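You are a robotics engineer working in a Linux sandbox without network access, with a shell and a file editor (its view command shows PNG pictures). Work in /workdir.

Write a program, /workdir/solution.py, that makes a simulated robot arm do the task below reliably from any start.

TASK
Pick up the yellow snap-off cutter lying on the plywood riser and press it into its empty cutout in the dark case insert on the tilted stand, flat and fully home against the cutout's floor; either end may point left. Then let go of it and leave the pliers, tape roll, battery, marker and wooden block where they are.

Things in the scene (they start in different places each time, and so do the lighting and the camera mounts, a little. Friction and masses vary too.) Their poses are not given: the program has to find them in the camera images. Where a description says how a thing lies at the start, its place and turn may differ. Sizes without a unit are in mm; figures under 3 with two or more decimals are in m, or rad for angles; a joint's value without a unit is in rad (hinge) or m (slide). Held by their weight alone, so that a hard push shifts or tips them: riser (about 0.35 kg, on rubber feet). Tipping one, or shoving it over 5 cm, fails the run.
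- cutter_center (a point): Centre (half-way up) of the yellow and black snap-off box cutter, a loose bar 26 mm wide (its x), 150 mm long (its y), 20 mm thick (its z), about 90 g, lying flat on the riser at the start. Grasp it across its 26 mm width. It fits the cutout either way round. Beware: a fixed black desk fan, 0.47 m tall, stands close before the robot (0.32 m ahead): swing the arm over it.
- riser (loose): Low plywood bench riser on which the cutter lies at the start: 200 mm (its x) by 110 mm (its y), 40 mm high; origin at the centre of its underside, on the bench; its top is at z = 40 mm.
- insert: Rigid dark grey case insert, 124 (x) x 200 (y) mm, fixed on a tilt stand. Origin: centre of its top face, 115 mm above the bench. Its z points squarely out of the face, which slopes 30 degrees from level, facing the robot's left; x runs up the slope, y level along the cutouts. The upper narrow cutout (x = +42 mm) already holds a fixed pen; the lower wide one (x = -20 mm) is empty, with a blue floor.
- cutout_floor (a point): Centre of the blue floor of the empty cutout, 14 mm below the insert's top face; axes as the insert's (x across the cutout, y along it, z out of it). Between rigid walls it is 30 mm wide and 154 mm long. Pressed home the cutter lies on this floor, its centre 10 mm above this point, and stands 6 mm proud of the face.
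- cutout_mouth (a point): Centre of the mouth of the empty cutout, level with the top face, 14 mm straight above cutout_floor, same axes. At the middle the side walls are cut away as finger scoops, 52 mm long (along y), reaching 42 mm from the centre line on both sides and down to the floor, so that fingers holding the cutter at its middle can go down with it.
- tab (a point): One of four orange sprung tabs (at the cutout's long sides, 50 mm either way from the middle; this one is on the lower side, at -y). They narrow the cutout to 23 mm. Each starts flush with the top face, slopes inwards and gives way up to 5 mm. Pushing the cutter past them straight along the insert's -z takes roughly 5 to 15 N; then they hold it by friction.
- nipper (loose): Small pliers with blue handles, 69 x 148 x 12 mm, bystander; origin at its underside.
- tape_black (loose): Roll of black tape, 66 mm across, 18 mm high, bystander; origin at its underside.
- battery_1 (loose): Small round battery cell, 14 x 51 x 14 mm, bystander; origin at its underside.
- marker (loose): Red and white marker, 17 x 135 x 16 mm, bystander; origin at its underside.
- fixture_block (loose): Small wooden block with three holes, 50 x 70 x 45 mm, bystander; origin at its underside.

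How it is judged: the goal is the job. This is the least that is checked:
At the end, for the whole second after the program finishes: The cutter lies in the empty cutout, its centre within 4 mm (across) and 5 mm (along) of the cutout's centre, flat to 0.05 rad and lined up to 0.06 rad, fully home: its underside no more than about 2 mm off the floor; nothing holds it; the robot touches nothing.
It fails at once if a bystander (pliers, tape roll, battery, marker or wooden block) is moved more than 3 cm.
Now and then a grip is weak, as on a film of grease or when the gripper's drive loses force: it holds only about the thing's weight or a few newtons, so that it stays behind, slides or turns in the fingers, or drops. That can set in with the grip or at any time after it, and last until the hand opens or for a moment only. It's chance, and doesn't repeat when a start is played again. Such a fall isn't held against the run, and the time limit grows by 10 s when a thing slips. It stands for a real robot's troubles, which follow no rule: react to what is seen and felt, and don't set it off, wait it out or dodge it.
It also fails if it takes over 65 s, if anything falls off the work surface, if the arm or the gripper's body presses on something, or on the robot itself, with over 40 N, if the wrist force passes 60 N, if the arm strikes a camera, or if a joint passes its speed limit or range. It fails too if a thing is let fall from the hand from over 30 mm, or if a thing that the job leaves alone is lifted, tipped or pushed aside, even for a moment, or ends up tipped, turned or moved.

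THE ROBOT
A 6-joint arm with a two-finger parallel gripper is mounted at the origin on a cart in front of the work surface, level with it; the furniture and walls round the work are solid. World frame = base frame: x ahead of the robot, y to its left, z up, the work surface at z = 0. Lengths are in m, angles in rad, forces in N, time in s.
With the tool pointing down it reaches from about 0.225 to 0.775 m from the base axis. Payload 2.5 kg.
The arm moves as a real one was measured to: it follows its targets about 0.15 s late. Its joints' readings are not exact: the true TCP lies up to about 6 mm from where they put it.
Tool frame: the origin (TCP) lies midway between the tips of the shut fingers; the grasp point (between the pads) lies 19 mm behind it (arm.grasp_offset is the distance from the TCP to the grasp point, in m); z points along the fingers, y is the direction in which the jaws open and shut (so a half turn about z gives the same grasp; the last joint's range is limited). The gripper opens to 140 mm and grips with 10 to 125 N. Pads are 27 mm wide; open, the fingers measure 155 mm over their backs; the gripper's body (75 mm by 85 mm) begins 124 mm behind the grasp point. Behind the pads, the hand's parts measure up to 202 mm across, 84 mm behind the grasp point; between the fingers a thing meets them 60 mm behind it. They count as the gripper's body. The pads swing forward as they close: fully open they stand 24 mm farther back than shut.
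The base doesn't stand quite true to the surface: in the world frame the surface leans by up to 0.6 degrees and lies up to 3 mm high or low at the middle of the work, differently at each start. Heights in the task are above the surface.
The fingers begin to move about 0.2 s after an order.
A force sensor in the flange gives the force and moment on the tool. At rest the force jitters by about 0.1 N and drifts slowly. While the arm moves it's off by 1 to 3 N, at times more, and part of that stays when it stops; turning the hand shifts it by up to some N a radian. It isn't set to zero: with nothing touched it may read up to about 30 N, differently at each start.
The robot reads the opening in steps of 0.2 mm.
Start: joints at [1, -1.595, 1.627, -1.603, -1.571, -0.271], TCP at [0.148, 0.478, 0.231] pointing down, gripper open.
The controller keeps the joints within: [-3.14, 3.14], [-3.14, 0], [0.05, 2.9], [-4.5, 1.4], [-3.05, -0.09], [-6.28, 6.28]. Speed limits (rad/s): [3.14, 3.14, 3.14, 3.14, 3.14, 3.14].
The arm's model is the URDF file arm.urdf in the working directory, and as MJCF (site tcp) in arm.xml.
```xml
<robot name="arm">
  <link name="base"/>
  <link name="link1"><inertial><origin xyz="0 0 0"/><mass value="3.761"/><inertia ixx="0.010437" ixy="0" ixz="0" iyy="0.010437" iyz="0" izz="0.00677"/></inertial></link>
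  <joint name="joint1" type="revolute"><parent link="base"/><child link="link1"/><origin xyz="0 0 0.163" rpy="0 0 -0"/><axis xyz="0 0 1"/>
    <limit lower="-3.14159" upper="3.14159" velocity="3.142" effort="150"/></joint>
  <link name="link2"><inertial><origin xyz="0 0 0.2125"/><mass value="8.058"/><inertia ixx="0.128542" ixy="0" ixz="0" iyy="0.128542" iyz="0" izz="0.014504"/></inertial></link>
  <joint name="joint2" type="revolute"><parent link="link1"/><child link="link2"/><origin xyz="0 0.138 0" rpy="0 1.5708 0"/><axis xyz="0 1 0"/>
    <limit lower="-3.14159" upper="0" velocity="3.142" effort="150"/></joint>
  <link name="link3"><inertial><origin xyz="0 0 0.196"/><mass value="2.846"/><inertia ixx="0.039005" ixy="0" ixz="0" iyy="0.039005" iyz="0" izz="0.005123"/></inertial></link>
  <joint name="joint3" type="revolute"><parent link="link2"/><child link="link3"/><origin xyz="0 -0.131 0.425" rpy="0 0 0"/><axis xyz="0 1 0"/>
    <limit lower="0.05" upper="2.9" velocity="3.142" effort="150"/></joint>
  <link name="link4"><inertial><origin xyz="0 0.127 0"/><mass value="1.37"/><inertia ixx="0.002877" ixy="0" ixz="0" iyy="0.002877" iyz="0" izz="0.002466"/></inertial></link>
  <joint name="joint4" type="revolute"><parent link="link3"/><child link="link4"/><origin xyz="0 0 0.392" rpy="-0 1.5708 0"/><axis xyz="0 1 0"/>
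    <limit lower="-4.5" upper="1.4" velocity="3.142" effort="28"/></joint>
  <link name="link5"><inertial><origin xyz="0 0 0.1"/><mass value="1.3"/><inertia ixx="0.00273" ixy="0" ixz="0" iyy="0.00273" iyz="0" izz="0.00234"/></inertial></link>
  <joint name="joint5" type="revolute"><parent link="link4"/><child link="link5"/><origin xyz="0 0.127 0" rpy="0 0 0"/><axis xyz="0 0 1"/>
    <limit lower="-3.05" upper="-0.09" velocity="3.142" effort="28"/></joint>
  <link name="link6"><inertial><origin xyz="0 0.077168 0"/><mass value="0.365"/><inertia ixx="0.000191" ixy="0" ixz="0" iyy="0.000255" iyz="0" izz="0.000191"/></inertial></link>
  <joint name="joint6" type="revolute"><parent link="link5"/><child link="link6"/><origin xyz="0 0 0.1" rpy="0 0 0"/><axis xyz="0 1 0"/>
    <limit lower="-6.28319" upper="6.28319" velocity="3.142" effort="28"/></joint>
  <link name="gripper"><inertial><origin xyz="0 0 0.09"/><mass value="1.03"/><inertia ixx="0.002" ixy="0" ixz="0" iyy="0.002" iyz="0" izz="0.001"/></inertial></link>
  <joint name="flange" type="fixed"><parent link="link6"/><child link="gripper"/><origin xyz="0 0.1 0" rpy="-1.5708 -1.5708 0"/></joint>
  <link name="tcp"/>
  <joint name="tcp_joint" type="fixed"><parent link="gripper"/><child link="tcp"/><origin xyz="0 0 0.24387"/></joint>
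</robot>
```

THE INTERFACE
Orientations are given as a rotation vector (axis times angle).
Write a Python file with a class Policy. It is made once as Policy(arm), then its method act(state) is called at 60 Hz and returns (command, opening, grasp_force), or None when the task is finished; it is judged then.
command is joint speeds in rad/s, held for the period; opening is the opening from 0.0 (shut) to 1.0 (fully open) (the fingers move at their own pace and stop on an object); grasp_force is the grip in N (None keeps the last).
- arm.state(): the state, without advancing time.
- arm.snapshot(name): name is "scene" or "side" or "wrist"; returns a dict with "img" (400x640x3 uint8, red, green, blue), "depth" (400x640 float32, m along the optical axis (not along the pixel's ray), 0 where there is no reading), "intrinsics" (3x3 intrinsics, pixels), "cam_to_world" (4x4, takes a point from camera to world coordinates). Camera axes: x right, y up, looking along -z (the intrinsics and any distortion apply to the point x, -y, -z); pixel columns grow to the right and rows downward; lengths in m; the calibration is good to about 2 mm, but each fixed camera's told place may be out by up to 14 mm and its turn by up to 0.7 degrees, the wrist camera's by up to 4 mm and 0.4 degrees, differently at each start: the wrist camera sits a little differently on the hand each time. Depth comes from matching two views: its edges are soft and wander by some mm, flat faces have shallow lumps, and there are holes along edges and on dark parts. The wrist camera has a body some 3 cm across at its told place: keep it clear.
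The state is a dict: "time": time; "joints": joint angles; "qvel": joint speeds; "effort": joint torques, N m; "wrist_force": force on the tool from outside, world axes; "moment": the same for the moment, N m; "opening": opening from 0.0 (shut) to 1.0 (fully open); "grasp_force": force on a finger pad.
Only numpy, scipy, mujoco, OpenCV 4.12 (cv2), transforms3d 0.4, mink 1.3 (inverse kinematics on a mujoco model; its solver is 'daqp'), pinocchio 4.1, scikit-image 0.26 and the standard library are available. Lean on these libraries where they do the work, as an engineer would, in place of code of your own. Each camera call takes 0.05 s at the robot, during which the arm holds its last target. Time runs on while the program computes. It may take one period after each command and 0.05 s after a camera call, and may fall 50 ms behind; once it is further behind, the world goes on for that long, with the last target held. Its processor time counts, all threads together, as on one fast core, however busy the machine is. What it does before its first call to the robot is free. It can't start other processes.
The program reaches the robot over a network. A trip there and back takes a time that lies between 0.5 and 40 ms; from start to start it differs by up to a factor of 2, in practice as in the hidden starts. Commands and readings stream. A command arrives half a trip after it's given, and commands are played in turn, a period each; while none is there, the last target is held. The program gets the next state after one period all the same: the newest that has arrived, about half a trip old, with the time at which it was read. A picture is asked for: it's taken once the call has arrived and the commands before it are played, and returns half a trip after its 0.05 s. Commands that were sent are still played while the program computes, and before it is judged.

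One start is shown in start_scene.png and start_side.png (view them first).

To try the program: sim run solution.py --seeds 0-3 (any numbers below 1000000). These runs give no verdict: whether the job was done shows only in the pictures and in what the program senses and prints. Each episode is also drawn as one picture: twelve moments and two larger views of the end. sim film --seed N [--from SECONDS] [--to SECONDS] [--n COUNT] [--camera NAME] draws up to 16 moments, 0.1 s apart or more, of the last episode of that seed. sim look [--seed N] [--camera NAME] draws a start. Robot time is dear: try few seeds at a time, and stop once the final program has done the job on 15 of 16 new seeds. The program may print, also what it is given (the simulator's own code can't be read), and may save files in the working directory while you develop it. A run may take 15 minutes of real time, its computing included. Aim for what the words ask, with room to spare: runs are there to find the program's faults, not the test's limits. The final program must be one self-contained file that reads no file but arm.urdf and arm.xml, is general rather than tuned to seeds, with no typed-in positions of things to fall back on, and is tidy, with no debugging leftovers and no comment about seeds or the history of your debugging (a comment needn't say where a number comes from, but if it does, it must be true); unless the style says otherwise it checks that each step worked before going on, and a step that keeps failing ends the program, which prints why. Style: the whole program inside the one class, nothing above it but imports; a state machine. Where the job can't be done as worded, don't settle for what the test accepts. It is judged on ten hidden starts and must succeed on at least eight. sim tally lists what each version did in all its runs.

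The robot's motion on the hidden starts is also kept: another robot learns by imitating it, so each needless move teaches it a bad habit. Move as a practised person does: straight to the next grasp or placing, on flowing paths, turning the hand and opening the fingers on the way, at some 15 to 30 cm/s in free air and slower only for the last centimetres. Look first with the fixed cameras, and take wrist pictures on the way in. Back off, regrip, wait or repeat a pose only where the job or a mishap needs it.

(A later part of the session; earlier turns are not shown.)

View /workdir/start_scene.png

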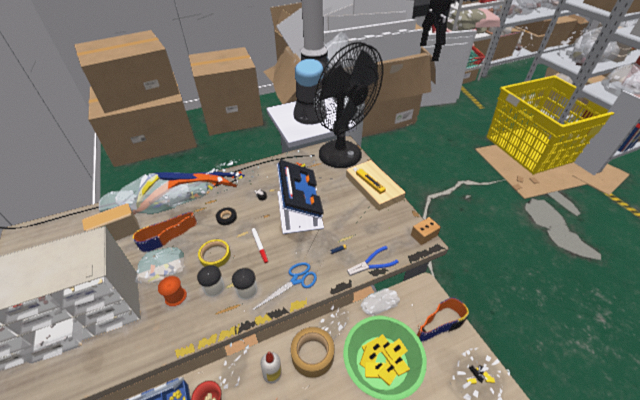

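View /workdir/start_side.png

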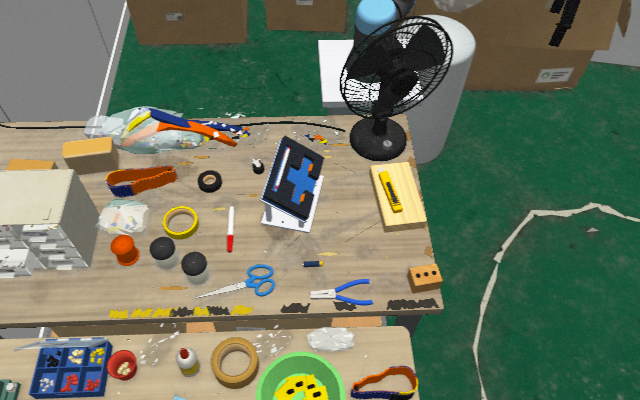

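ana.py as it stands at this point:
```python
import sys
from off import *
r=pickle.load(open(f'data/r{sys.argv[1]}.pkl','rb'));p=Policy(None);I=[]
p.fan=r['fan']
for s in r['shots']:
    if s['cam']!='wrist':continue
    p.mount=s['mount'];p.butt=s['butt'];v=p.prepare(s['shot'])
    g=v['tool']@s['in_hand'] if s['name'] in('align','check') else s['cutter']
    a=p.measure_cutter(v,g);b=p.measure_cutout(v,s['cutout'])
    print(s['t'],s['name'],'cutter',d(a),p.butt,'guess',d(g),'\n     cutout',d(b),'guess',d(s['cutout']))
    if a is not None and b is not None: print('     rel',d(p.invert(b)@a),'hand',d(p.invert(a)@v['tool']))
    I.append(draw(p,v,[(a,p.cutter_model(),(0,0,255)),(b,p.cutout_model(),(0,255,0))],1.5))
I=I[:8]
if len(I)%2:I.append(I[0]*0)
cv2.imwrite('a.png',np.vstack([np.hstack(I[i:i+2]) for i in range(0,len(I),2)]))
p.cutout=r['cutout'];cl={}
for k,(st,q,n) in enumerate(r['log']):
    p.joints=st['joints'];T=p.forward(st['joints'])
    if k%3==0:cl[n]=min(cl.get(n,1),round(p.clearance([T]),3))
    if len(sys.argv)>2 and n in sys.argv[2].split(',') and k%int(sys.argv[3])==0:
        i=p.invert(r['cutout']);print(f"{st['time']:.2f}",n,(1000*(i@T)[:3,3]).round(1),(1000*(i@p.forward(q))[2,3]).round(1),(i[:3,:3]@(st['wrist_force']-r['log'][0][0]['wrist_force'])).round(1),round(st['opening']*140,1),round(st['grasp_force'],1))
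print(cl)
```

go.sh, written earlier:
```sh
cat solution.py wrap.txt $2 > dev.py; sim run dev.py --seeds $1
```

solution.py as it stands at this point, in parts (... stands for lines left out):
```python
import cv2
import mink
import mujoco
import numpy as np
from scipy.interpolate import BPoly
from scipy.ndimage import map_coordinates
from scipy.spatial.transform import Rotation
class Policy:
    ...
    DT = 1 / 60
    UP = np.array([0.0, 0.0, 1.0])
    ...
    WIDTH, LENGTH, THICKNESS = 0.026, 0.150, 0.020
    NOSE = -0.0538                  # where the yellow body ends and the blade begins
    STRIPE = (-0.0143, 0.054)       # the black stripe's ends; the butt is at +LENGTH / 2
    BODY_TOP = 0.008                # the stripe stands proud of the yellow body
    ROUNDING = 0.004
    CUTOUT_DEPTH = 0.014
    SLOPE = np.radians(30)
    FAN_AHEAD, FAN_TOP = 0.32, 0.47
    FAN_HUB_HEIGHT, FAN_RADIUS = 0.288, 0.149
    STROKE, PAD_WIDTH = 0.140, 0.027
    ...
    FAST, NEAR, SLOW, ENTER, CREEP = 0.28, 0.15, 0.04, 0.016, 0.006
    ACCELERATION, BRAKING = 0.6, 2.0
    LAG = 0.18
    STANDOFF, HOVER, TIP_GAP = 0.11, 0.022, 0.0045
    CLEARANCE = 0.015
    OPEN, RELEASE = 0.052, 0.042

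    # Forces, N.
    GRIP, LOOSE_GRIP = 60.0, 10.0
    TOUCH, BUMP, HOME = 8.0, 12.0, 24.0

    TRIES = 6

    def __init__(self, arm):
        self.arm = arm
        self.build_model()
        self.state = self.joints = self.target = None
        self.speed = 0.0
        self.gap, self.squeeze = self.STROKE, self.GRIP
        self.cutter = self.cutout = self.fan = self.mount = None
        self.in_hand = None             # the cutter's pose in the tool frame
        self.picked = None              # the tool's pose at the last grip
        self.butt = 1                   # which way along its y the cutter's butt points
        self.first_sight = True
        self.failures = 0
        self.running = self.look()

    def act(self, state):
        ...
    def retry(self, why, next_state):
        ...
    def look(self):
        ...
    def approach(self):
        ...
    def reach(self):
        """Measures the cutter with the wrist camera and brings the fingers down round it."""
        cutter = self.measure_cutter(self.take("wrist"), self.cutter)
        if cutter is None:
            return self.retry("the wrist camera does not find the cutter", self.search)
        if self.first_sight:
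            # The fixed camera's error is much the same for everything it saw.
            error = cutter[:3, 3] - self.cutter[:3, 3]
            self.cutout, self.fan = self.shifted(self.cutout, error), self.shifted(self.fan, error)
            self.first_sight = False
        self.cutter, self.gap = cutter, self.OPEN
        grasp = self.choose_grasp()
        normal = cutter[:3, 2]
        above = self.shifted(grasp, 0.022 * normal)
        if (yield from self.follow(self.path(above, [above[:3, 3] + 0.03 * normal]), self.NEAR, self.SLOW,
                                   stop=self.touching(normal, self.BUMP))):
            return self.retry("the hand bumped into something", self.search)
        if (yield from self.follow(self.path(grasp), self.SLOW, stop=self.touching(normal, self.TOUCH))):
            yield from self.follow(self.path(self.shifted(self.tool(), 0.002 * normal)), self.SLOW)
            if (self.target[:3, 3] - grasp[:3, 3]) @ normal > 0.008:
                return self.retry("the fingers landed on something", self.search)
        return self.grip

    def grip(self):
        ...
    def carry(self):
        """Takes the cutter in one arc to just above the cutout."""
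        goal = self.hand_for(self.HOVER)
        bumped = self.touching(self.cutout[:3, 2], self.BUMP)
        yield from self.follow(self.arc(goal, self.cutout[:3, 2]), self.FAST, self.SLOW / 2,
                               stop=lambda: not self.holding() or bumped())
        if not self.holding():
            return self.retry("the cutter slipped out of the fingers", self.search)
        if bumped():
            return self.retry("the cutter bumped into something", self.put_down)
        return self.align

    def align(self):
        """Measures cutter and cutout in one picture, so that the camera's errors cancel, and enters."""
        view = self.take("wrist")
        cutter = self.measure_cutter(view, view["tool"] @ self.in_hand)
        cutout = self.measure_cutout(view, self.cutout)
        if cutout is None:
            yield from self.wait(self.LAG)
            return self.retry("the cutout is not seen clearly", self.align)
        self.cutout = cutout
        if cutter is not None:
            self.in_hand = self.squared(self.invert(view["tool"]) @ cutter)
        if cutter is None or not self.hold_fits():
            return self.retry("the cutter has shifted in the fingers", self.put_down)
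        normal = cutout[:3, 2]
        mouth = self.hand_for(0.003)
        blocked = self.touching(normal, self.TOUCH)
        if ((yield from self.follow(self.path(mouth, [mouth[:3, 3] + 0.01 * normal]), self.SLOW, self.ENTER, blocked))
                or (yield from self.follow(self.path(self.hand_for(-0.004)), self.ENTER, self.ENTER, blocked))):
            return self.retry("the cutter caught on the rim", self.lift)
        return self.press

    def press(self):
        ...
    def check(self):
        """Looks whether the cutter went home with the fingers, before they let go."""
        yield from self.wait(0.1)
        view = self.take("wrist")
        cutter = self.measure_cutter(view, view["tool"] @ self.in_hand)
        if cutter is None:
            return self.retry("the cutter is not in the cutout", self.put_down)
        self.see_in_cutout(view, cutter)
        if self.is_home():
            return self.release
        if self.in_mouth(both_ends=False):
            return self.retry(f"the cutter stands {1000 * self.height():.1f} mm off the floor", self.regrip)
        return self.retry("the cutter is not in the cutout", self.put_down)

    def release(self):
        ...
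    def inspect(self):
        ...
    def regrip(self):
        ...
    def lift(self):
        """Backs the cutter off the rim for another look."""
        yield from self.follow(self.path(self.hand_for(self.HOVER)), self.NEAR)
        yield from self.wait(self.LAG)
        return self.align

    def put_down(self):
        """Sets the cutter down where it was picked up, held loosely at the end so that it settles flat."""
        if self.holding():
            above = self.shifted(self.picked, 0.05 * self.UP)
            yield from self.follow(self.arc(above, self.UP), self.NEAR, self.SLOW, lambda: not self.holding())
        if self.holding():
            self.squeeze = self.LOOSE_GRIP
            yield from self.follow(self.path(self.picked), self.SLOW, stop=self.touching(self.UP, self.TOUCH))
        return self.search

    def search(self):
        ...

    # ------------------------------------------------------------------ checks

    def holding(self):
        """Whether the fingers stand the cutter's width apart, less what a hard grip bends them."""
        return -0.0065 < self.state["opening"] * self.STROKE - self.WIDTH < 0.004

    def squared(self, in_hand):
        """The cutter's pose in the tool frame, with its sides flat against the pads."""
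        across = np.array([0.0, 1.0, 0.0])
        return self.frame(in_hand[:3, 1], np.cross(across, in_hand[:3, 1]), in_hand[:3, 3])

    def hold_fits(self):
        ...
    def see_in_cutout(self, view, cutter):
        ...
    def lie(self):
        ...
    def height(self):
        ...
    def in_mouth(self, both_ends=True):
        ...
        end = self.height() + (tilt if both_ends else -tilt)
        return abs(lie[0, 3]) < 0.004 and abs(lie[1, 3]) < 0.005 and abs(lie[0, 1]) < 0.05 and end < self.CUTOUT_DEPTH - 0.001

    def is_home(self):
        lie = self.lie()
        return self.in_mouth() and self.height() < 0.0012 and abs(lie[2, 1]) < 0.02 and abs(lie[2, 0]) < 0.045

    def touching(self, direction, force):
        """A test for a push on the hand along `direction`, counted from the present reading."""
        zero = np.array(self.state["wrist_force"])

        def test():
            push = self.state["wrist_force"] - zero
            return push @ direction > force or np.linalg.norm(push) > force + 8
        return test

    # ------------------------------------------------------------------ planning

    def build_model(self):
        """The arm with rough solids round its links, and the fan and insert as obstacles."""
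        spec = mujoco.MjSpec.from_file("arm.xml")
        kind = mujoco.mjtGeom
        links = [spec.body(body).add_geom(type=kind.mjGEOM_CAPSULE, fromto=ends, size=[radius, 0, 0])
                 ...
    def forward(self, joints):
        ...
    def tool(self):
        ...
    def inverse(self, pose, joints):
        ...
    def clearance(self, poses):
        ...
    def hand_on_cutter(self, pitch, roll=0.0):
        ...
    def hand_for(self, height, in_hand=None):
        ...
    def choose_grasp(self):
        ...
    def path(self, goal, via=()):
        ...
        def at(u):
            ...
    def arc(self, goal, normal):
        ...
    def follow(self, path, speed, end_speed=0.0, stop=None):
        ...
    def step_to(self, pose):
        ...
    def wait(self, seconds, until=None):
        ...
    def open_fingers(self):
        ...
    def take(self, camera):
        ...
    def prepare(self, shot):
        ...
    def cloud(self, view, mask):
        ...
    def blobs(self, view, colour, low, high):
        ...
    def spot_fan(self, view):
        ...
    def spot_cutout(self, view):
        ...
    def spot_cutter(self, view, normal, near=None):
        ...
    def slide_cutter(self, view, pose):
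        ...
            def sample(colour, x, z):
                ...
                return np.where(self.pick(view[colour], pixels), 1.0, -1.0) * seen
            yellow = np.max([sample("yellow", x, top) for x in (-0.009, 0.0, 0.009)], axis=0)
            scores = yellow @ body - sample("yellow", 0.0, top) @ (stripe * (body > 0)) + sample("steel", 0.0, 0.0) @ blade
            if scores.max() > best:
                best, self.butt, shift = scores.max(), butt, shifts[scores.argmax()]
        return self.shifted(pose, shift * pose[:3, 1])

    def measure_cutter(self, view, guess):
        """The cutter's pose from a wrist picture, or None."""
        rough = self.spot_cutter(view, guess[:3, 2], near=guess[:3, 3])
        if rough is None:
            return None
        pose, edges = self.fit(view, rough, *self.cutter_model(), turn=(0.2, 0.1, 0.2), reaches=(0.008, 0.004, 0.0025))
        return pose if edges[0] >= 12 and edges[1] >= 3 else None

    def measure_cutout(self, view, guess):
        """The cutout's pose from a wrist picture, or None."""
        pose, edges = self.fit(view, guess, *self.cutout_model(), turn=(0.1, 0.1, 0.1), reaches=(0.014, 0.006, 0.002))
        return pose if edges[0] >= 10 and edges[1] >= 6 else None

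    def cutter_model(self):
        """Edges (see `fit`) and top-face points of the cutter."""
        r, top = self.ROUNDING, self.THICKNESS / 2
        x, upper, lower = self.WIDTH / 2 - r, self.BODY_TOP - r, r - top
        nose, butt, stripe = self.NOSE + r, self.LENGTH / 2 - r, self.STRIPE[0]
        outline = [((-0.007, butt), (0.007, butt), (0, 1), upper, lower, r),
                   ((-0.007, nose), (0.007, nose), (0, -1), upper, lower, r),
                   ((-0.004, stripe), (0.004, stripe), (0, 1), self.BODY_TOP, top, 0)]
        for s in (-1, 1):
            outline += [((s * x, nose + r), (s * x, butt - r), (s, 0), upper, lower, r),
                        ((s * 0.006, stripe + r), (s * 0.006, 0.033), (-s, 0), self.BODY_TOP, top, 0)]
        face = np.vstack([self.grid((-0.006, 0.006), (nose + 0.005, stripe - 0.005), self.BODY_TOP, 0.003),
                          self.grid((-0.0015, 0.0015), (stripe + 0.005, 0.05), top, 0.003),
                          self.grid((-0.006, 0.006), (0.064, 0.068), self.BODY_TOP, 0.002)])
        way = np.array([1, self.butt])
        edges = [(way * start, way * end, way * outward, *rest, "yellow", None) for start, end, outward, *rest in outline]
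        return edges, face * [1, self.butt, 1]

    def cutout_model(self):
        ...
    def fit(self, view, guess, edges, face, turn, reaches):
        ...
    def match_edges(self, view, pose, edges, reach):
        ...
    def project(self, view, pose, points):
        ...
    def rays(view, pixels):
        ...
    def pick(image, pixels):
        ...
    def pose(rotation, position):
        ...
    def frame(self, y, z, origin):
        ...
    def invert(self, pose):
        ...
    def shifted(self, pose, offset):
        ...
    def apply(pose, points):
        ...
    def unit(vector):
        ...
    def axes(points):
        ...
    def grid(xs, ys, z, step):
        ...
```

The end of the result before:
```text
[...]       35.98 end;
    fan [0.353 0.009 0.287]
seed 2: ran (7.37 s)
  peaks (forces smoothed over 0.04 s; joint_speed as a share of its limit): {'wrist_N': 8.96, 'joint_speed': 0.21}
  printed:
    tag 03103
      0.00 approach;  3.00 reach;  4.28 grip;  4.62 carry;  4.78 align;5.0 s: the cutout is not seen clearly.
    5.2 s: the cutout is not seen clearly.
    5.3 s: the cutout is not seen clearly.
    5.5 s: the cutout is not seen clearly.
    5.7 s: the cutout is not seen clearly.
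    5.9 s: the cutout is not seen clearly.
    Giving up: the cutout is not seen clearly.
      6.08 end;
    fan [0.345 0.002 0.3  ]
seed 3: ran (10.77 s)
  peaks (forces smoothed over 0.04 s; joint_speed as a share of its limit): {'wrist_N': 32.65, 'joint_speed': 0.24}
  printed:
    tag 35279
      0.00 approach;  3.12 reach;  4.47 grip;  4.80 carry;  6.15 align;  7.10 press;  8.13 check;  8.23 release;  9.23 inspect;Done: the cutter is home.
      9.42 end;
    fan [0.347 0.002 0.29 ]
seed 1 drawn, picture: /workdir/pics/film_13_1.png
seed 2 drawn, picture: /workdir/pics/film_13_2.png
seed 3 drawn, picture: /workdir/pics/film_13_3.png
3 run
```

```bash
cd /workdir; python ana.py 03103 reach,grip,carry,align 2 | grep -E '^(4\.[2-9]|[0-9.]+ reach cu|\{)'; python ana.py 35279 grip,align,press,check,release 3; python -W ignore res.py 35279
```

View /workdir/a.png

```text
3.0 reach cutter [535.9   2.9  51.8  -1.3   0.6  -0.8] 1 guess [548.6  21.3  39.4  -1.7   1.3   0. ] 
4.7833 align cutter [533.9   1.3  51.5  -1.1   0.7  -6.2] 1 guess [535.6   2.8  53.1  -1.3   0.6 -10.8] 
4.9667 align cutter [534.4   1.4  56.2  -1.3   0.5 -10.5] 1 guess [535.8   2.5  57.8  -1.3   0.6 -10.7] 
4.22 reach [-196.1  -20.3   70.4] 65.2 [ 1.4 -1.7 -0.4] 51.9 0.0
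4.25 reach [-196.8  -20.3   69.3] 64.2 [ 1.5 -1.  -0.5] 51.9 0.0
4.28 grip [-197.4  -20.3   68.2] 64.0 [ 1.3 -0.5 -0.2] 51.9 0.0
4.32 grip [-198.1  -20.3   67. ] 64.0 [ 1.5 -0.9 -0.8] 51.9 0.0
4.35 grip [-198.7  -20.3   66.1] 64.0 [ 1.2 -1.1 -1.2] 51.9 0.0
4.38 grip [-199.1  -20.4   65.3] 64.0 [ 1.8 -0.8 -0.8] 51.9 0.0
4.42 grip [-199.4  -20.4   64.9] 64.0 [ 1.8 -0.8 -0.5] 51.9 0.0
4.45 grip [-199.6  -20.4   64.5] 64.0 [ 1.1 -0.9  0. ] 51.9 0.0
4.48 grip [-199.7  -20.4   64.3] 64.0 [ 1.4 -1.  -0.1] 51.9 0.0
4.52 grip [-199.8  -20.3   64.2] 64.0 [ 1.5 -1.3 -0. ] 46.1 0.0
4.55 grip [-199.8  -20.3   64.1] 64.0 [ 1.4 -1.   0. ] 38.0 0.0
4.58 grip [-200.   -20.3   64.2] 64.0 [ 1.1 -1.9  1.6] 29.7 0.2
4.62 carry [-199.9  -20.2   64.3] 64.2 [10.5 -1.  16.3] 23.0 59.8
4.65 carry [-199.7  -20.1   64.5] 64.9 [ 5.1 -1.3  6. ] 23.0 57.7
4.68 carry [-199.7  -20.1   64.5] 66.2 [ 4.9 -1.3  5.5] 23.0 57.6
4.72 carry [-199.7  -20.2   64.6] 68.0 [ 2.6 -0.8  1.9] 23.0 57.4
4.75 carry [-199.5  -20.3   64.8] 69.7 [ 0.4 -1.1 -2.3] 23.0 57.2
4.78 align [-199.   -20.4   65.3] 69.9 [10.  -1.2  1.8] 21.6 65.7
4.87 align [-197.5  -20.3   67.8] 69.9 [ 1.  -1.  -2.2] 24.1 29.2
4.90 align [-197.   -20.2   68.5] 69.9 [ 1.2 -1.2 -2.5] 24.5 22.0
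4.93 align [-196.7  -20.2   69. ] 69.9 [ 1.1 -1.7 -2.6] 24.7 20.5
4.97 align [-196.5  -20.2   69.3] 69.9 [ 1.2 -1.5 -2.6] 24.7 19.9
{'approach': 0.062, 'reach': 0.019, 'grip': 0.016, 'carry': 0.016, 'align': 0.018}
3.1167 reach cutter [572.5 -44.6  50.   13.1   0.8  -0.6] 1 guess [582.1 -36.4  48.   12.1   0.    0. ] 
     cutout [ 461.4 -189.8  102.8   -2.4    0.9   29.6] guess [ 461.6 -182.5   95.9   -3.     0.2   31.3]
     rel [-157.   104.2   26.7  103.6    7.5  -29.3] hand [-12.   10.3 120.5  -0.9  -4.5 -28.6]
6.15 align cutter [ 456.5 -167.6  130.8   -2.5    0.4   31. ] 1 guess [ 457.  -166.9  130.3   -2.8    0.2   30.9] 
     cutout [ 459.4 -188.3  103.9   -2.7    0.9   29.8] guess [ 452.  -190.7   98.    -3.     0.2   31.3]
     rel [-4.4 -3.6 33.6 90.5 -0.3  1.2] hand [ -0.8   0.6   1.   -0.1  -0.1 -28.4]
8.2333 check cutter [ 455.  -190.1  100.2   -2.7    1.    29.1] 1 guess [ 459.4 -190.5  100.1   -2.7    0.9   29.8] 
     cutout [ 459.5 -188.6  104.    -2.8    0.9   29.9] guess [ 459.4 -188.3  103.9   -2.7    0.9   29.8]
     rel [-0.4 -4.5 -4.1 90.   0.1 -0.8] hand [ -0.7   5.    0.7  -0.1   0.7 -28.5]
9.4167 inspect cutter [ 459.6 -189.8  100.3   -2.5    0.8   29.3] 1 guess [ 455.  -190.1  100.2   -2.7    1.    29.1] 
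     cutout [ 459.6 -188.2  103.8   -2.7    0.9   30.1] guess [ 459.5 -188.6  104.    -2.8    0.9   29.9]
     rel [-0.3  0.1 -3.8 90.2 -0.  -0.8] hand [ -1.    0.5  69.6  -0.3   0.5 -28.3]
4.50 grip [-154.3  105.2   30.3] 27.3 [ 1.3 -0.2 -1.7] 51.9 0.0
4.55 grip [-155.1  105.1   29. ] 27.3 [ 0.9  0.2 -1.9] 51.9 0.0
4.60 grip [-155.6  105.1   28.2] 27.3 [ 1.5  0.4 -1.7] 51.9 0.0
4.65 grip [-155.8  105.1   27.7] 27.3 [ 0.6  0.1 -1.4] 51.9 0.0
4.70 grip [-156.   105.1   27.5] 27.3 [ 0.8 -0.  -1.3] 46.1 0.0
4.75 grip [-156.   105.1   27.4] 27.3 [ 0.9  0.1 -1.7] 33.8 0.0
6.15 align [-4.9 -3.1 34.6] 26.5 [ 2.3 -0.4 -2.9] 22.4 59.5
6.25 align [-2.1 -6.  29.1] 25.6 [ 1.7 -0.3 -2.3] 22.4 59.5
6.30 align [-1.6 -6.1 27.8] 24.5 [ 1.8  0.2 -2.2] 22.4 59.5
6.35 align [-1.3 -5.5 26.7] 23.3 [-0.  -0.3 -2.5] 22.4 59.5
6.40 align [-1.1 -4.5 25.6] 21.9 [ 0.3  0.2 -2.5] 22.4 59.5
6.45 align [-0.9 -3.4 24.5] 20.3 [ 1.6 -0.  -2.2] 22.4 59.5
6.50 align [-0.8 -2.4 23.2] 18.5 [ 1.3 -0.3 -1.9] 22.4 59.5
6.55 align [-0.7 -1.5 21.8] 16.5 [ 1.1 -0.6 -2.1] 22.4 59.5
6.60 align [-0.7 -0.8 20.1] 14.5 [ 1.8  0.4 -1. ] 22.4 59.5
6.65 align [-0.6 -0.2 18.4] 13.8 [ 0.8  0.1 -1.6] 22.4 59.5
6.70 align [-0.6  0.1 16.7] 13.0 [ 1.  -0.2 -2.2] 22.4 59.5
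6.75 align [-0.6  0.2 15.2] 12.2 [ 1.1  0.5 -1.9] 22.4 59.5
6.80 align [-0.6  0.3 14.1] 11.4 [ 1.4 -0.2 -3. ] 22.4 59.5
6.85 align [-0.6  0.4 13.2] 10.6 [ 1.2 -0.8 -2.9] 22.4 59.5
6.90 align [-0.6  0.4 12.3] 9.8 [ 1.  -0.1 -2.7] 22.4 59.5
6.95 align [-0.6  0.4 11.4] 9.0 [ 1.1 -0.5 -2.6] 22.4 59.5
7.00 align [-0.6  0.4 10.6] 8.2 [ 1.9  0.1 -2.1] 22.4 59.5
7.05 align [-0.6  0.4  9.8] 7.4 [ 1.9  0.3 -2.3] 22.4 59.5
7.10 press [-0.6  0.4  9. ] 6.8 [ 1.8  0.2 -2.6] 22.4 59.5
7.15 press [-0.7  0.4  8.2] 6.0 [ 1.2  0.7 -3.1] 22.4 59.5
7.20 press [-0.7  0.4  7.5] 5.2 [ 1.8  0.5 -2.1] 22.4 59.5
7.25 press [-0.6  0.5  6.8] 4.4 [ 3.1  0.8 -0.8] 22.4 59.6
7.30 press [-0.5  0.5  6.1] 3.6 [ 2.6 -0.2  1.1] 22.4 59.8
7.35 press [-0.5  0.5  5.4] 2.8 [ 1.9 -0.2  2.7] 22.4 59.9
7.40 press [-0.6  0.5  4.7] 2.0 [ 1.4 -0.3  3.6] 22.4 60.0
7.45 press [-0.6  0.5  3.9] 1.2 [ 1.5 -0.6  4.5] 22.4 60.0
7.50 press [-0.6  0.5  3.2] 0.4 [1.8 1.  7.2] 22.4 60.4
7.55 press [-0.6  0.5  2.3] -0.4 [ 1.4 -0.3 -0.9] 22.4 59.7
7.60 press [-0.6  0.5  1.4] -1.2 [ 2.3  0.4 -0.4] 22.4 59.7
7.65 press [-0.6  0.5  0.5] -2.0 [ 2.   0.4 -0.3] 22.4 59.7
7.70 press [-0.7  0.5 -0.3] -2.6 [ 1.9  0.4 -0.1] 22.4 59.7
7.75 press [-0.7  0.5 -1.1] -2.9 [ 1.5  0.1 -0.4] 22.4 59.7
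7.80 press [-0.7  0.4 -1.7] -3.2 [ 2.1 -0.  -0.7] 22.4 59.7
7.85 press [-0.7  0.4 -2.2] -3.5 [ 2.   0.1 -0.4] 22.4 59.7
7.90 press [-0.7  0.4 -2.7] -3.8 [ 2.  -0.2  0. ] 22.4 59.7
7.95 press [-0.7  0.4 -3. ] -4.1 [ 2.  -0.6  2.9] 22.4 59.9
8.00 press [-0.6  0.4 -3.1] -4.4 [ 1.7 -0.9 10.3] 22.4 60.5
8.05 press [-0.6  0.4 -3.2] -4.7 [ 2.  -1.2 15. ] 22.4 60.9
8.10 press [-0.6  0.5 -3.2] -5.0 [ 1.8 -1.6 19.6] 22.4 61.2
8.15 check [-0.6  0.5 -3.3] -5.1 [ 1.9 -2.1 24.4] 22.4 61.6
8.20 check [-0.6  0.5 -3.4] -5.1 [ 1.8 -2.5 28.2] 22.4 61.9
8.30 release [-0.6  0.5 -3.4] -4.6 [ 1.8 -3.1 31. ] 22.4 62.1
8.35 release [-0.6  0.5 -3.4] -3.4 [ 1.7 -2.9 29.3] 22.4 62.0
8.40 release [-0.7  0.5 -3.2] -3.4 [ 1.8 -3.  19.2] 22.4 61.1
8.45 release [-0.7  0.4 -3.1] -3.4 [ 1.4 -2.5 11.3] 22.4 60.5
8.50 release [-0.6  0.4 -3.1] -3.4 [ 1.7 -1.6 -2.7] 24.9 22.7
8.55 release [-0.6  0.5 -3.4] -3.2 [ 1.7  0.2 -2.6] 36.5 0.0
8.60 release [-0.6  0.5 -3.4] -1.7 [ 1.3  0.3 -2.3] 41.9 0.0
8.65 release [-0.6  0.5 -3.2] 1.3 [ 1.4  0.5 -2.3] 42.1 0.0
8.70 release [-0.7  0.4 -2.4] 5.8 [ 1.4  0.1 -2.6] 42.1 0.0
8.75 release [-0.6  0.4 -0.5] 11.8 [ 0.9 -0.4 -3.1] 42.1 0.0
8.80 release [-0.6  0.3  2.6] 19.1 [ 1.7 -0.5 -3.2] 42.1 0.0
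8.85 release [-0.6  0.3  7.1] 26.6 [ 1.3 -0.2 -3.7] 42.1 0.0
8.90 release [-0.6  0.4 12.8] 34.1 [ 1.9  0.3 -4.2] 42.1 0.0
8.95 release [-0.6  0.5 19.4] 41.6 [ 1.7  1.1 -2.9] 42.1 0.0
9.00 release [-0.5  0.6 26.4] 49.1 [ 2.3  1.3 -3.6] 42.1 0.0
9.05 release [-0.5  0.6 33.7] 55.8 [ 0.1  0.3 -3.1] 42.1 0.0
9.10 release [-0.4  0.7 41. ] 61.0 [ 1.4  1.7 -2.5] 42.1 0.0
9.15 release [-0.4  0.7 48. ] 64.6 [ 2.   0.7 -2.7] 42.1 0.0
9.20 release [-0.4  0.8 54.1] 66.5 [ 2.  -0.1 -1.8] 42.1 0.0
{'approach': 0.032, 'reach': 0.009, 'grip': 0.007, 'carry': 0.007, 'align': 0.021, 'press': 0.016, 'check': 0.016, 'release': 0.016, 'inspect': 0.041}
reach [572.5 -44.6  50.   13.1   0.8  -0.6]
   [3.4 6.4 7.8 8.  8.3 8.1 8.3 8.3 8.2 8.1 7.9 7.  4.7]
   [5.6 7.4 8.1 8.9 9.3 9.4 9.8 9.6 9.7 8.8 8.5 8.  5.4]
   [4.  7.1 7.9 8.3 7.9 8.3 8.8 8.5 8.3 8.3 8.4 7.5 4.9]
    [(8, -0.1), (8, 0.02), (5, 0.51), (29, -0.07), (22, 0.16), (30, -0.0), (22, 0.31)]
    [(17, 0.22), (2, 0.79), (12, -0.03), (9, -0.07), (8, 0.17), (1, -0.09), (1, 0.33), (22, -0.27), (1, -0.4), (2, 0.13), (30, 0.04)]
align [ 456.5 -167.6  130.8   -2.5    0.4   31. ]
   [4.2 7.4 7.9 8.  8.  8.1 8.3 8.7 8.8 nan nan nan nan]
   [10.7  7.6  7.9  8.8  9.7  9.8  9.8  9.8 10.   9.5  8.2  8.   7. ]
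   [5.7 7.4 7.8 7.7 7.8 7.9 8.2 8.2 8.  8.  7.9 7.5 6.4]
    [(8, -0.13), (1, 0.32), (5, 0.18), (18, -0.36), (22, 0.08), (16, -0.15), (19, 0.22)]
    [(13, 0.13), (10, 0.43), (1, 0.48), (12, -0.01), (10, 0.1), (4, 0.02), (3, 0.18), (2, -0.07), (28, -0.27), (2, -0.21), (2, -0.31), (30, -0.05)]
check [ 455.  -190.1  100.2   -2.7    1.    29.1]
   [5.5 7.5 7.9 7.9 8.  8.1 8.4 9.5 nan nan nan nan nan]
   [ 9.9  7.6  7.9  9.   9.7  9.8  9.8  9.9 10.   9.5  8.3  8.3  6.5]
   [5.4 7.1 7.8 7.8 7.9 8.1 8.6 8.5 8.5 8.4 8.6 8.1 6.3]
    [(8, -0.0), (0, nan), (0, nan), (19, -0.3), (21, 0.11), (14, -0.18), (17, 0.19)]
    [(6, 0.63), (10, 0.03), (8, -0.01), (2, -0.39), (21, -0.49), (8, -0.31), (30, -0.07)]
inspect [ 459.6 -189.8  100.3   -2.5    0.8   29.3]
   [4.7 7.3 7.6 7.7 8.2 8.  8.2 8.4 8.5 8.6 8.3 7.6 4.9]
   [5.1 7.5 8.4 9.3 9.9 9.9 9.9 9.9 9.7 8.7 8.  7.3 4.9]
   [4.1 6.8 7.5 7.8 7.9 7.9 8.1 8.1 8.  8.  8.2 7.5 5.6]
    [(8, -2.01), (8, 0.05), (5, 0.7), (30, -0.37), (22, 0.11), (30, -0.06), (22, 0.18)]
    [(19, 0.01), (3, 0.48), (10, 0.22), (8, 0.55), (10, 0.37), (8, 0.12), (2, -0.06), (26, -0.23), (13, -0.12), (6, -0.37), (30, -0.07)]
```

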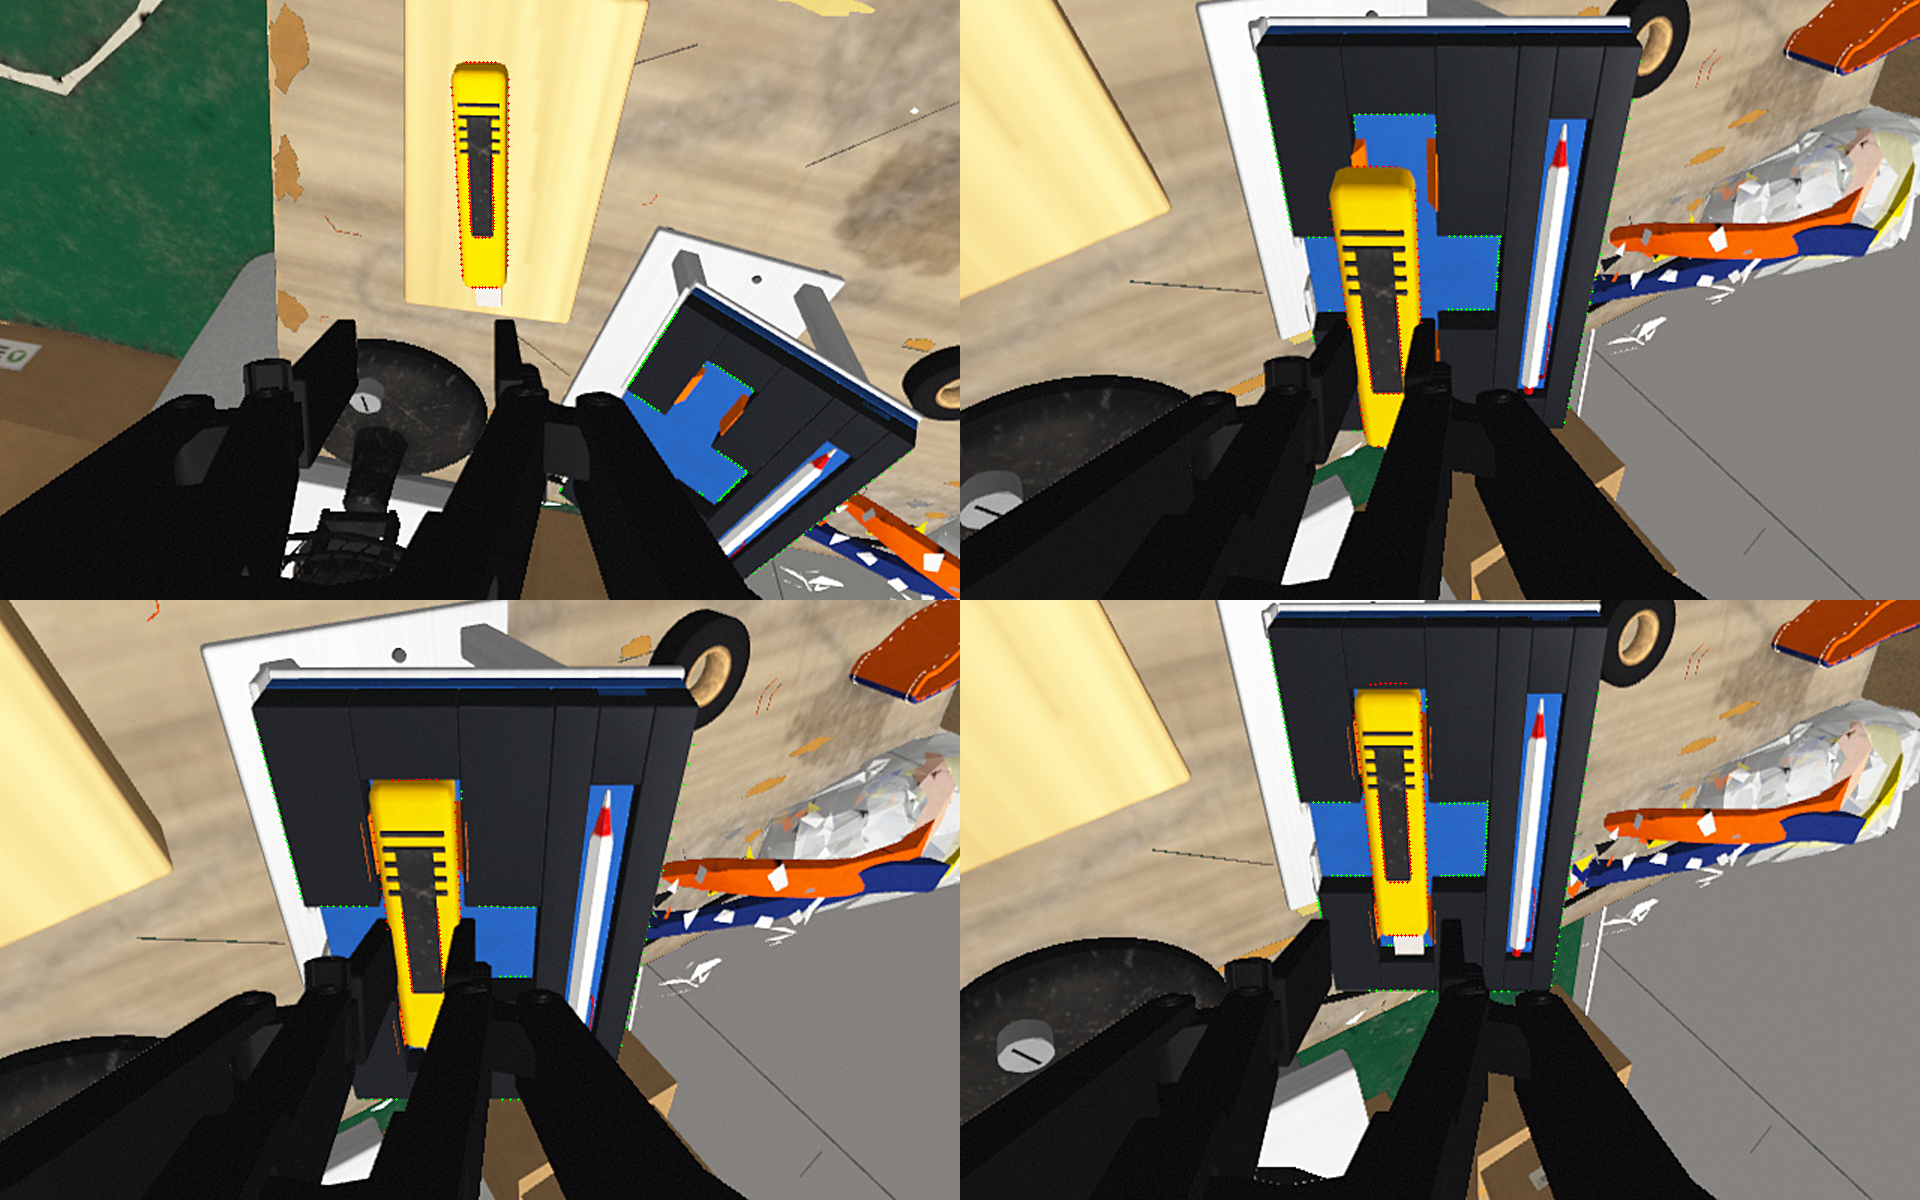

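```bash
cd /workdir; python ana.py 03103 carry,align 1 | awk 'NR<40 || NR%6==0'; python ana.py 08872 grip,carry,put_down 2 | grep -E '^(4\.[4-9]|5\.[0-2]|[0-9.]+ reach cu|\{)|rel'
```

```text
3.0 reach cutter [535.9   2.9  51.8  -1.3   0.6  -0.8] 1 guess [548.6  21.3  39.4  -1.7   1.3   0. ] 
     cutout None guess [ 519.5 -182.6   86.2  -13.7    0.1   30.2]
4.7833 align cutter [533.9   1.3  51.5  -1.1   0.7  -6.2] 1 guess [535.6   2.8  53.1  -1.3   0.6 -10.8] 
     cutout None guess [ 506.8 -201.    98.6  -13.7    0.1   30.2]
4.9667 align cutter [534.4   1.4  56.2  -1.3   0.5 -10.5] 1 guess [535.8   2.5  57.8  -1.3   0.6 -10.7] 
     cutout None guess [ 506.8 -201.    98.6  -13.7    0.1   30.2]
5.15 align cutter [534.3   1.4  56.6  -1.4   0.7 -10.6] 1 guess [535.7   2.5  58.4  -1.3   0.6 -10.7] 
     cutout None guess [ 506.8 -201.    98.6  -13.7    0.1   30.2]
5.3333 align cutter [534.3   1.4  56.7  -1.3   0.6 -10.3] 1 guess [535.7   2.5  58.5  -1.3   0.6 -10.7] 
     cutout None guess [ 506.8 -201.    98.6  -13.7    0.1   30.2]
5.5167 align cutter [534.3   1.4  56.7  -1.3   0.6 -10.6] 1 guess [535.7   2.5  58.5  -1.3   0.6 -10.7] 
     cutout None guess [ 506.8 -201.    98.6  -13.7    0.1   30.2]
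5.7 align cutter [534.3   1.4  56.7  -1.4   0.8 -10.5] 1 guess [535.7   2.5  58.5  -1.3   0.6 -10.7] 
     cutout None guess [ 506.8 -201.    98.6  -13.7    0.1   30.2]
5.8917 align cutter [534.3   1.4  56.7  -1.4   0.7 -10.6] 1 guess [535.7   2.5  58.5  -1.3   0.6 -10.7] 
     cutout None guess [ 506.8 -201.    98.6  -13.7    0.1   30.2]
4.62 carry [-199.9  -20.2   64.3] 64.2 [10.5 -1.  16.3] 23.0 59.8
4.63 carry [-199.7  -20.1   64.5] 64.4 [ 5.2 -2.2  6.4] 23.0 57.6
4.65 carry [-199.7  -20.1   64.5] 64.9 [ 5.1 -1.3  6. ] 23.0 57.7
4.67 carry [-199.7  -20.1   64.5] 65.5 [ 5.  -1.4  6.2] 23.0 57.7
4.68 carry [-199.7  -20.1   64.5] 66.2 [ 4.9 -1.3  5.5] 23.0 57.6
4.70 carry [-199.7  -20.2   64.5] 67.0 [ 4.1 -1.2  4.2] 23.0 57.5
4.72 carry [-199.7  -20.2   64.6] 68.0 [ 2.6 -0.8  1.9] 23.0 57.4
4.73 carry [-199.6  -20.2   64.7] 69.1 [ 0.9 -0.6 -0.8] 23.0 57.3
4.75 carry [-199.5  -20.3   64.8] 69.7 [ 0.4 -1.1 -2.3] 23.0 57.2
4.77 carry [-199.3  -20.3   65. ] 69.9 [ 0.  -0.8 -2.6] 23.0 57.2
4.78 align [-199.   -20.4   65.3] 69.9 [10.  -1.2  1.8] 21.6 65.7
4.85 align [-197.8  -20.3   67.4] 69.9 [ 0.5 -1.2 -2.2] 23.4 44.8
4.87 align [-197.5  -20.3   67.8] 69.9 [ 1.  -1.  -2.2] 24.1 29.2
4.88 align [-197.2  -20.2   68.2] 69.9 [ 1.6 -0.3 -1.9] 24.5 25.5
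4.90 align [-197.   -20.2   68.5] 69.9 [ 1.2 -1.2 -2.5] 24.5 22.0
4.92 align [-196.8  -20.2   68.8] 69.9 [ 1.2 -1.2 -2.7] 24.7 21.5
4.93 align [-196.7  -20.2   69. ] 69.9 [ 1.1 -1.7 -2.6] 24.7 20.5
4.95 align [-196.6  -20.2   69.2] 69.9 [ 0.9 -1.5 -2.6] 24.7 20.1
4.97 align [-196.5  -20.2   69.3] 69.9 [ 1.2 -1.5 -2.6] 24.7 19.9
5.03 align [-196.3  -20.2   69.6] 69.9 [ 0.1 -1.8 -3. ] 24.7 19.7
5.05 align [-196.3  -20.2   69.7] 69.9 [ 0.5 -1.7 -2.7] 24.7 19.7
5.07 align [-196.2  -20.2   69.7] 69.9 [ 0.6 -1.6 -2.9] 24.7 19.7
5.08 align [-196.2  -20.2   69.7] 69.9 [ 0.4 -1.2 -2.9] 24.7 19.7
5.13 align [-196.2  -20.2   69.8] 69.9 [ 0.6 -1.4 -2.9] 24.7 19.7
5.28 align [-196.2  -20.3   69.8] 69.9 [ 0.9 -1.4 -2.4] 24.7 19.7
5.43 align [-196.2  -20.3   69.8] 69.9 [ 0.6 -1.5 -2.4] 24.7 19.7
5.58 align [-196.2  -20.3   69.8] 69.9 [ 0.8 -1.7 -2.3] 24.7 19.7
5.68 align [-196.2  -20.3   69.8] 69.9 [ 0.9 -1.5 -2.6] 24.7 19.7
5.84 align [-196.2  -20.3   69.8] 69.9 [ 0.7 -1.4 -2.4] 24.7 19.7
5.99 align [-196.2  -20.3   69.8] 69.9 [ 0.8 -1.5 -2.4] 24.7 19.7
2.8667 reach cutter [536.8   4.2  53.   22.7  -0.5  -1.2] 1 guess [540.7   5.4  53.8  21.7  -2.4   0. ] 
     rel [-193.   -46.5   47.4  104.7    8.   -29.7] hand [ -7.9   1.3 121.7  -1.   -3.9 -21.8]
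8.05 reach cutter [536.2   6.2  53.1  22.4  -0.1  -1.5] 1 guess [540.6   7.8  55.   22.   -0.9   0. ] 
13.25 reach cutter [535.8   7.5  53.1  22.2  -0.4  -1.1] 1 guess [538.6   8.3  54.9  22.1  -0.7   0. ] 
18.4417 reach cutter [535.5   8.7  53.2  21.9   0.1  -1.2] 1 guess [538.3   9.4  54.9  21.8  -0.7   0. ] 
23.6417 reach cutter [535.1   9.9  53.1  21.7  -0.3  -1. ] 1 guess [537.7  10.7  54.9  21.3  -0.7   0. ] 
28.925 reach cutter [534.5  12.   52.9  21.6  -0.1  -1.3] 1 guess [537.3  13.   54.9  21.6  -0.7   0. ] 
34.1417 reach cutter [534.2  13.3  53.   21.4  -0.3  -1.3] 1 guess [537.1  14.2  54.9  21.   -0.8   0. ] 
4.42 grip [-189.4  -41.2   58.9] 58.6 [ 0.2 -3.3  0.2] 49.6 0.0
4.45 grip [-189.5  -41.2   58.8] 58.6 [ 0.3 -3.6 -0. ] 42.1 0.0
4.48 grip [-189.5  -41.2   58.7] 58.6 [ 0.3 -3.5  0.1] 33.8 0.0
4.52 grip [-189.6  -41.1   58.7] 58.6 [-1.2 -3.8 10.6] 25.7 13.6
4.55 carry [-189.4  -41.    59.1] 59.1 [ 2.1 -3.4  5.2] 22.6 58.3
4.58 carry [-189.4  -41.    59. ] 60.1 [ 2.3 -3.2  6.4] 22.6 58.6
4.62 carry [-189.4  -41.    59.1] 61.6 [ 1.2 -2.9  3.9] 22.6 58.4
4.65 carry [-189.3  -41.1   59.2] 63.0 [ 0.  -2.9 -0.7] 22.6 58.0
4.68 put_down [-189.   -41.2   59.6] 63.2 [-0.8 -3.  -1.4] 22.6 58.0
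4.72 put_down [-188.5  -41.3   60.4] 64.0 [-0.5 -2.7 -0.8] 22.6 58.0
4.75 put_down [-188.   -41.2   61.2] 65.2 [-0.2 -2.3  0.2] 22.6 58.0
4.78 put_down [-187.4  -41.2   62. ] 67.1 [-0.3 -2.6 -0.7] 22.6 58.0
4.82 put_down [-186.9  -41.2   62.8] 69.5 [-0.5 -2.4 -0.8] 22.6 58.0
4.85 put_down [-186.2  -41.3   63.8] 72.5 [ 0.2 -2.1 -0.7] 22.6 58.0
4.88 put_down [-185.4  -41.3   65.2] 76.0 [ 0.1 -2.6 -1.3] 22.6 58.0
4.92 put_down [-184.3  -41.4   66.9] 80.1 [-1.1 -3.4 -2. ] 22.6 58.0
4.95 put_down [-183.   -41.4   69.2] 84.4 [-0.1 -3.3 -2.6] 22.6 58.0
4.98 put_down [-181.3  -41.5   71.9] 88.6 [ 1.1 -4.1 -1.3] 22.0 59.6
5.02 put_down [-179.3  -41.5   75.1] 92.9 [ 0.6 -2.7 -0.4] 22.0 59.6
5.05 put_down [-177.1  -41.5   78.6] 96.7 [-0.6 -4.3 -1.3] 24.1 27.0
5.08 put_down [-174.7  -41.6   82.4] 100.0 [-1.4 -3.5 -0.3] 24.5 21.4
5.12 put_down [-172.3  -41.6   86.3] 102.6 [-0.1 -2.7 -0.5] 24.7 19.8
5.15 put_down [-169.9  -41.6   90.1] 102.2 [ 0.5 -2.8 -0.1] 24.7 19.3
5.18 put_down [-167.7  -41.6   93.7] 101.1 [ 0.6 -2.9  0.7] 24.7 19.2
5.22 put_down [-165.9  -41.5   96.6] 100.0 [-0.3 -2.4  1. ] 24.7 19.1
5.25 put_down [-164.8  -41.4   98.4] 98.9 [-0.7 -3.   0. ] 24.7 19.1
5.28 put_down [-164.2  -41.5   99.3] 97.7 [-0.  -3.  -0.4] 24.7 19.1
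{'approach': 0.05, 'reach': 0.011, 'grip': 0.007, 'carry': 0.008, 'put_down': 0.008, 'search': 0.008}
```

```bash
cd /workdir; python - <<'E'
import pickle
r=pickle.load(open('data/r08872.pkl','rb'))
last=None
for st,q,n in r['log']:
    k=(round(st['opening']*140),round(st['grasp_force']/6))
    if k!=last and st['opening']<.2 and st['time']<22: print(round(st['time'],2),n,round(st['opening']*140,1),round(st['grasp_force'],1))
    last=k
E
```

```text
4.52 grip 25.7 13.6
4.53 carry 22.6 56.4
4.55 carry 22.6 58.3
4.97 put_down 22.0 60.3
5.03 put_down 24.1 28.5
5.05 put_down 24.1 27.0
5.07 put_down 24.5 22.8
5.1 put_down 24.7 19.9
6.5 search 24.7 21.0
6.62 search 24.7 20.7
6.68 search 27.0 0.0
9.72 grip 25.7 13.8
9.73 carry 22.6 56.4
9.75 carry 22.6 58.3
11.88 search 24.9 24.8
14.92 grip 25.7 13.3
14.93 carry 22.6 56.2
14.95 carry 22.6 58.3
15.05 carry 22.4 58.0
17.08 search 24.9 24.7
20.11 grip 25.7 13.2
20.12 carry 22.6 56.0
20.14 carry 22.4 58.3
```

```bash
cd /workdir; cat > ed.py <<'E'
s=open('solution.py').read()
def rep(a,b,n=1):
    global s
    assert s.count(a)==n,(s.count(a),a)
    s=s.replace(a,b)
def between(a,b,new):
    global s
    i=s.index(a);j=s.index(b,i);s=s[:i]+new+s[j:]
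def save(): open('solution.py','w').write(s)
E
python - <<'E'
from ed import *
between("    def touching","    # ------------------------------------------------------------------ planning",'''    def tare(self):
        """Takes the present wrist force as zero; for when the hand touches nothing."""
        self.zero = np.array(self.state["wrist_force"])

    def touching(self, direction, force):
        """A test for a push of `force` on the hand along `direction`, or a harder one from anywhere."""
        def test():
            push = self.state["wrist_force"] - self.zero
            return push @ direction > force or np.linalg.norm(push) > force + self.TOUCH
        return test

''')
rep("self.state = self.joints = self.target = None","self.state = self.joints = self.target = self.zero = None")
rep("""        normal = cutter[:3, 2]
        above""","""        normal = cutter[:3, 2]
        self.tare()
        above""")
rep("""        normal = cutout[:3, 2]
        mouth""","""        normal = cutout[:3, 2]
        self.tare()
        mouth""")
between("        bumped = self.touching","        return self.align",'''        start = self.target[2, 3]
        bumped = self.touching(self.cutout[:3, 2], self.BUMP)

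        def mishap():
            self.firm_up()
            return not self.holding() or (self.tool()[2, 3] > start + 0.015 and bumped())

        if (yield from self.follow(self.arc(goal, self.cutout[:3, 2]), self.FAST, self.SLOW / 2, mishap)):
            return self.retry("the cutter slipped or bumped into something on the way", self.put_down)
''')
rep("    def squared",'''    def firm_up(self):
        """Orders a harder squeeze while the hold is slack, as it is after the cutter settles in the pads."""
        if self.state["grasp_force"] < 0.6 * self.GRIP:
            self.squeeze = min(self.squeeze + 1.0, 1.5 * self.GRIP)

    def squared''')
rep("GRIP, LOOSE_GRIP = 60.0, 10.0","GRIP = 60.0")
rep("            self.squeeze = self.LOOSE_GRIP\n","")
rep(", held loosely at the end so that it settles flat.",", if it is still in the hand.")
rep('''cutter = self.measure_cutter(view, view["tool"] @ self.in_hand)
        if cutter is None:''','''cutter = self.measure_cutter(view, view["tool"] @ self.in_hand)
        if cutter is None:''')
between("    def measure_cutter","    def measure_cutout",'''    def measure_cutter(self, view, guess):
        """The cutter's pose from a wrist picture, or None."""
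        rough = self.spot_cutter(view, guess[:3, 2], near=guess[:3, 3])
        if rough is None:
            return None
        lie = self.invert(self.cutout) @ rough
        sunk = bool(np.all(np.abs(lie[:3, 3]) < (0.008, 0.012, self.THICKNESS / 2)))
        pose, edges = self.fit(view, rough, *self.cutter_model(sunk), turn=(0.2, 0.1, 0.2), reaches=(0.008, 0.004, 0.0025))
        return pose if edges[0] >= 12 and (sunk or edges[1] >= 3) else None

''')
rep('''    def cutter_model(self):
        """Edges (see `fit`) and top-face points of the cutter."""''','''    def cutter_model(self, sunk=False):
        """Edges (see `fit`) and top-face points of the cutter. The cutout hides a `sunk` one's lower edges."""''')
rep("outline = [((-0.007, butt), (0.007, butt), (0, 1), upper, lower, r),","outline = [((-0.007, butt), (0.007, butt), (0, 1), upper, np.nan if sunk else lower, r),")
rep("The cutout hides a `sunk` one's lower edges.","The wall hides a `sunk` one's butt.")
save()
E
python ana.py 35279 | grep rel; sh go.sh 1-2
```

```text
seed 1: ran (14.66 s)
  peaks (forces smoothed over 0.04 s; joint_speed as a share of its limit): {'wrist_N': 30.65, 'joint_speed': 0.21}
  printed:
    tag 08872
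      0.00 approach;  2.87 reach;  4.20 grip;  4.53 carry;  5.93 align;  6.88 press;  7.87 check;8.0 s: the cutter stands 0.8 mm off the floor.
      7.97 regrip;  8.45 grip;  8.75 press;  9.22 check;9.3 s: the cutter stands 0.9 mm off the floor.
      9.32 regrip;  9.75 grip;  10.05 press;  10.65 check;10.8 s: the cutter stands 0.7 mm off the floor.
      10.75 regrip;  11.17 grip;  11.47 press;  12.02 check;  12.12 release;  13.12 inspect;Done: the cutter is home.
      13.31 end;
    fan [0.353 0.009 0.287]
seed 2: ran (58.93 s, 0.13 s of it while the program computed)
  peaks (forces smoothed over 0.04 s; joint_speed as a share of its limit): {'wrist_N': 33.31, 'joint_speed': 0.24}
  printed:
    tag 03103
      0.00 approach;  3.00 reach;  4.28 grip;  4.62 carry;6.0 s: the cutter has shifted in the fingers.
      6.05 put_down;  9.20 search;  10.80 reach;  12.15 grip;  12.48 carry;13.9 s: the cutter has shifted in the fingers.
      13.92 put_down;  17.05 search;  18.65 reach;  20.01 grip;  20.34 carry;  21.76 align;  22.76 press;  23.56 check;23.7 s: the cutter is not in the cutout.
      23.66 put_down;  26.88 search;  29.16 reach;  30.51 grip;  30.84 carry;32.3 s: the cutter has shifted in the fingers.
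      32.26 put_down;  35.36 search;  36.98 reach;  38.33 grip;  38.66 carry;40.1 s: the cutter has shifted in the fingers.
      40.06 put_down;  43.12 search;  44.73 reach;  46.08 grip;  46.41 carry;47.8 s: the cutter has shifted in the fingers.
      47.81 put_down;  50.86 search;  52.46 reach;  53.81 grip;  54.14 carry;  55.52 align;  56.52 press;  57.33 check;Giving up: the cutter is not in the cutout.
      57.44 end;
    fan [0.345 0.002 0.3  ]
seed 1 drawn, picture: /workdir/pics/film_15_1.png
seed 2 drawn, picture: /workdir/pics/film_15_2.png
2 run
Traceback (most recent call last):
  File "/workdir/ana.py", line 9, in <module>
    a=p.measure_cutter(v,g);b=p.measure_cutout(v,s['cutout'])
  File "/workdir/solution.py", line 611, in measure_cutter
    lie = self.invert(self.cutout) @ rough
          ~~~~~~~~~~~^^^^^^^^^^^^^
  File "/workdir/solution.py", line 751, in invert
    return self.pose(pose[:3, :3].T, -pose[:3, :3].T @ pose[:3, 3])
                     ~~~~^^^^^^^^
TypeError: 'NoneType' object is not subscriptable
```

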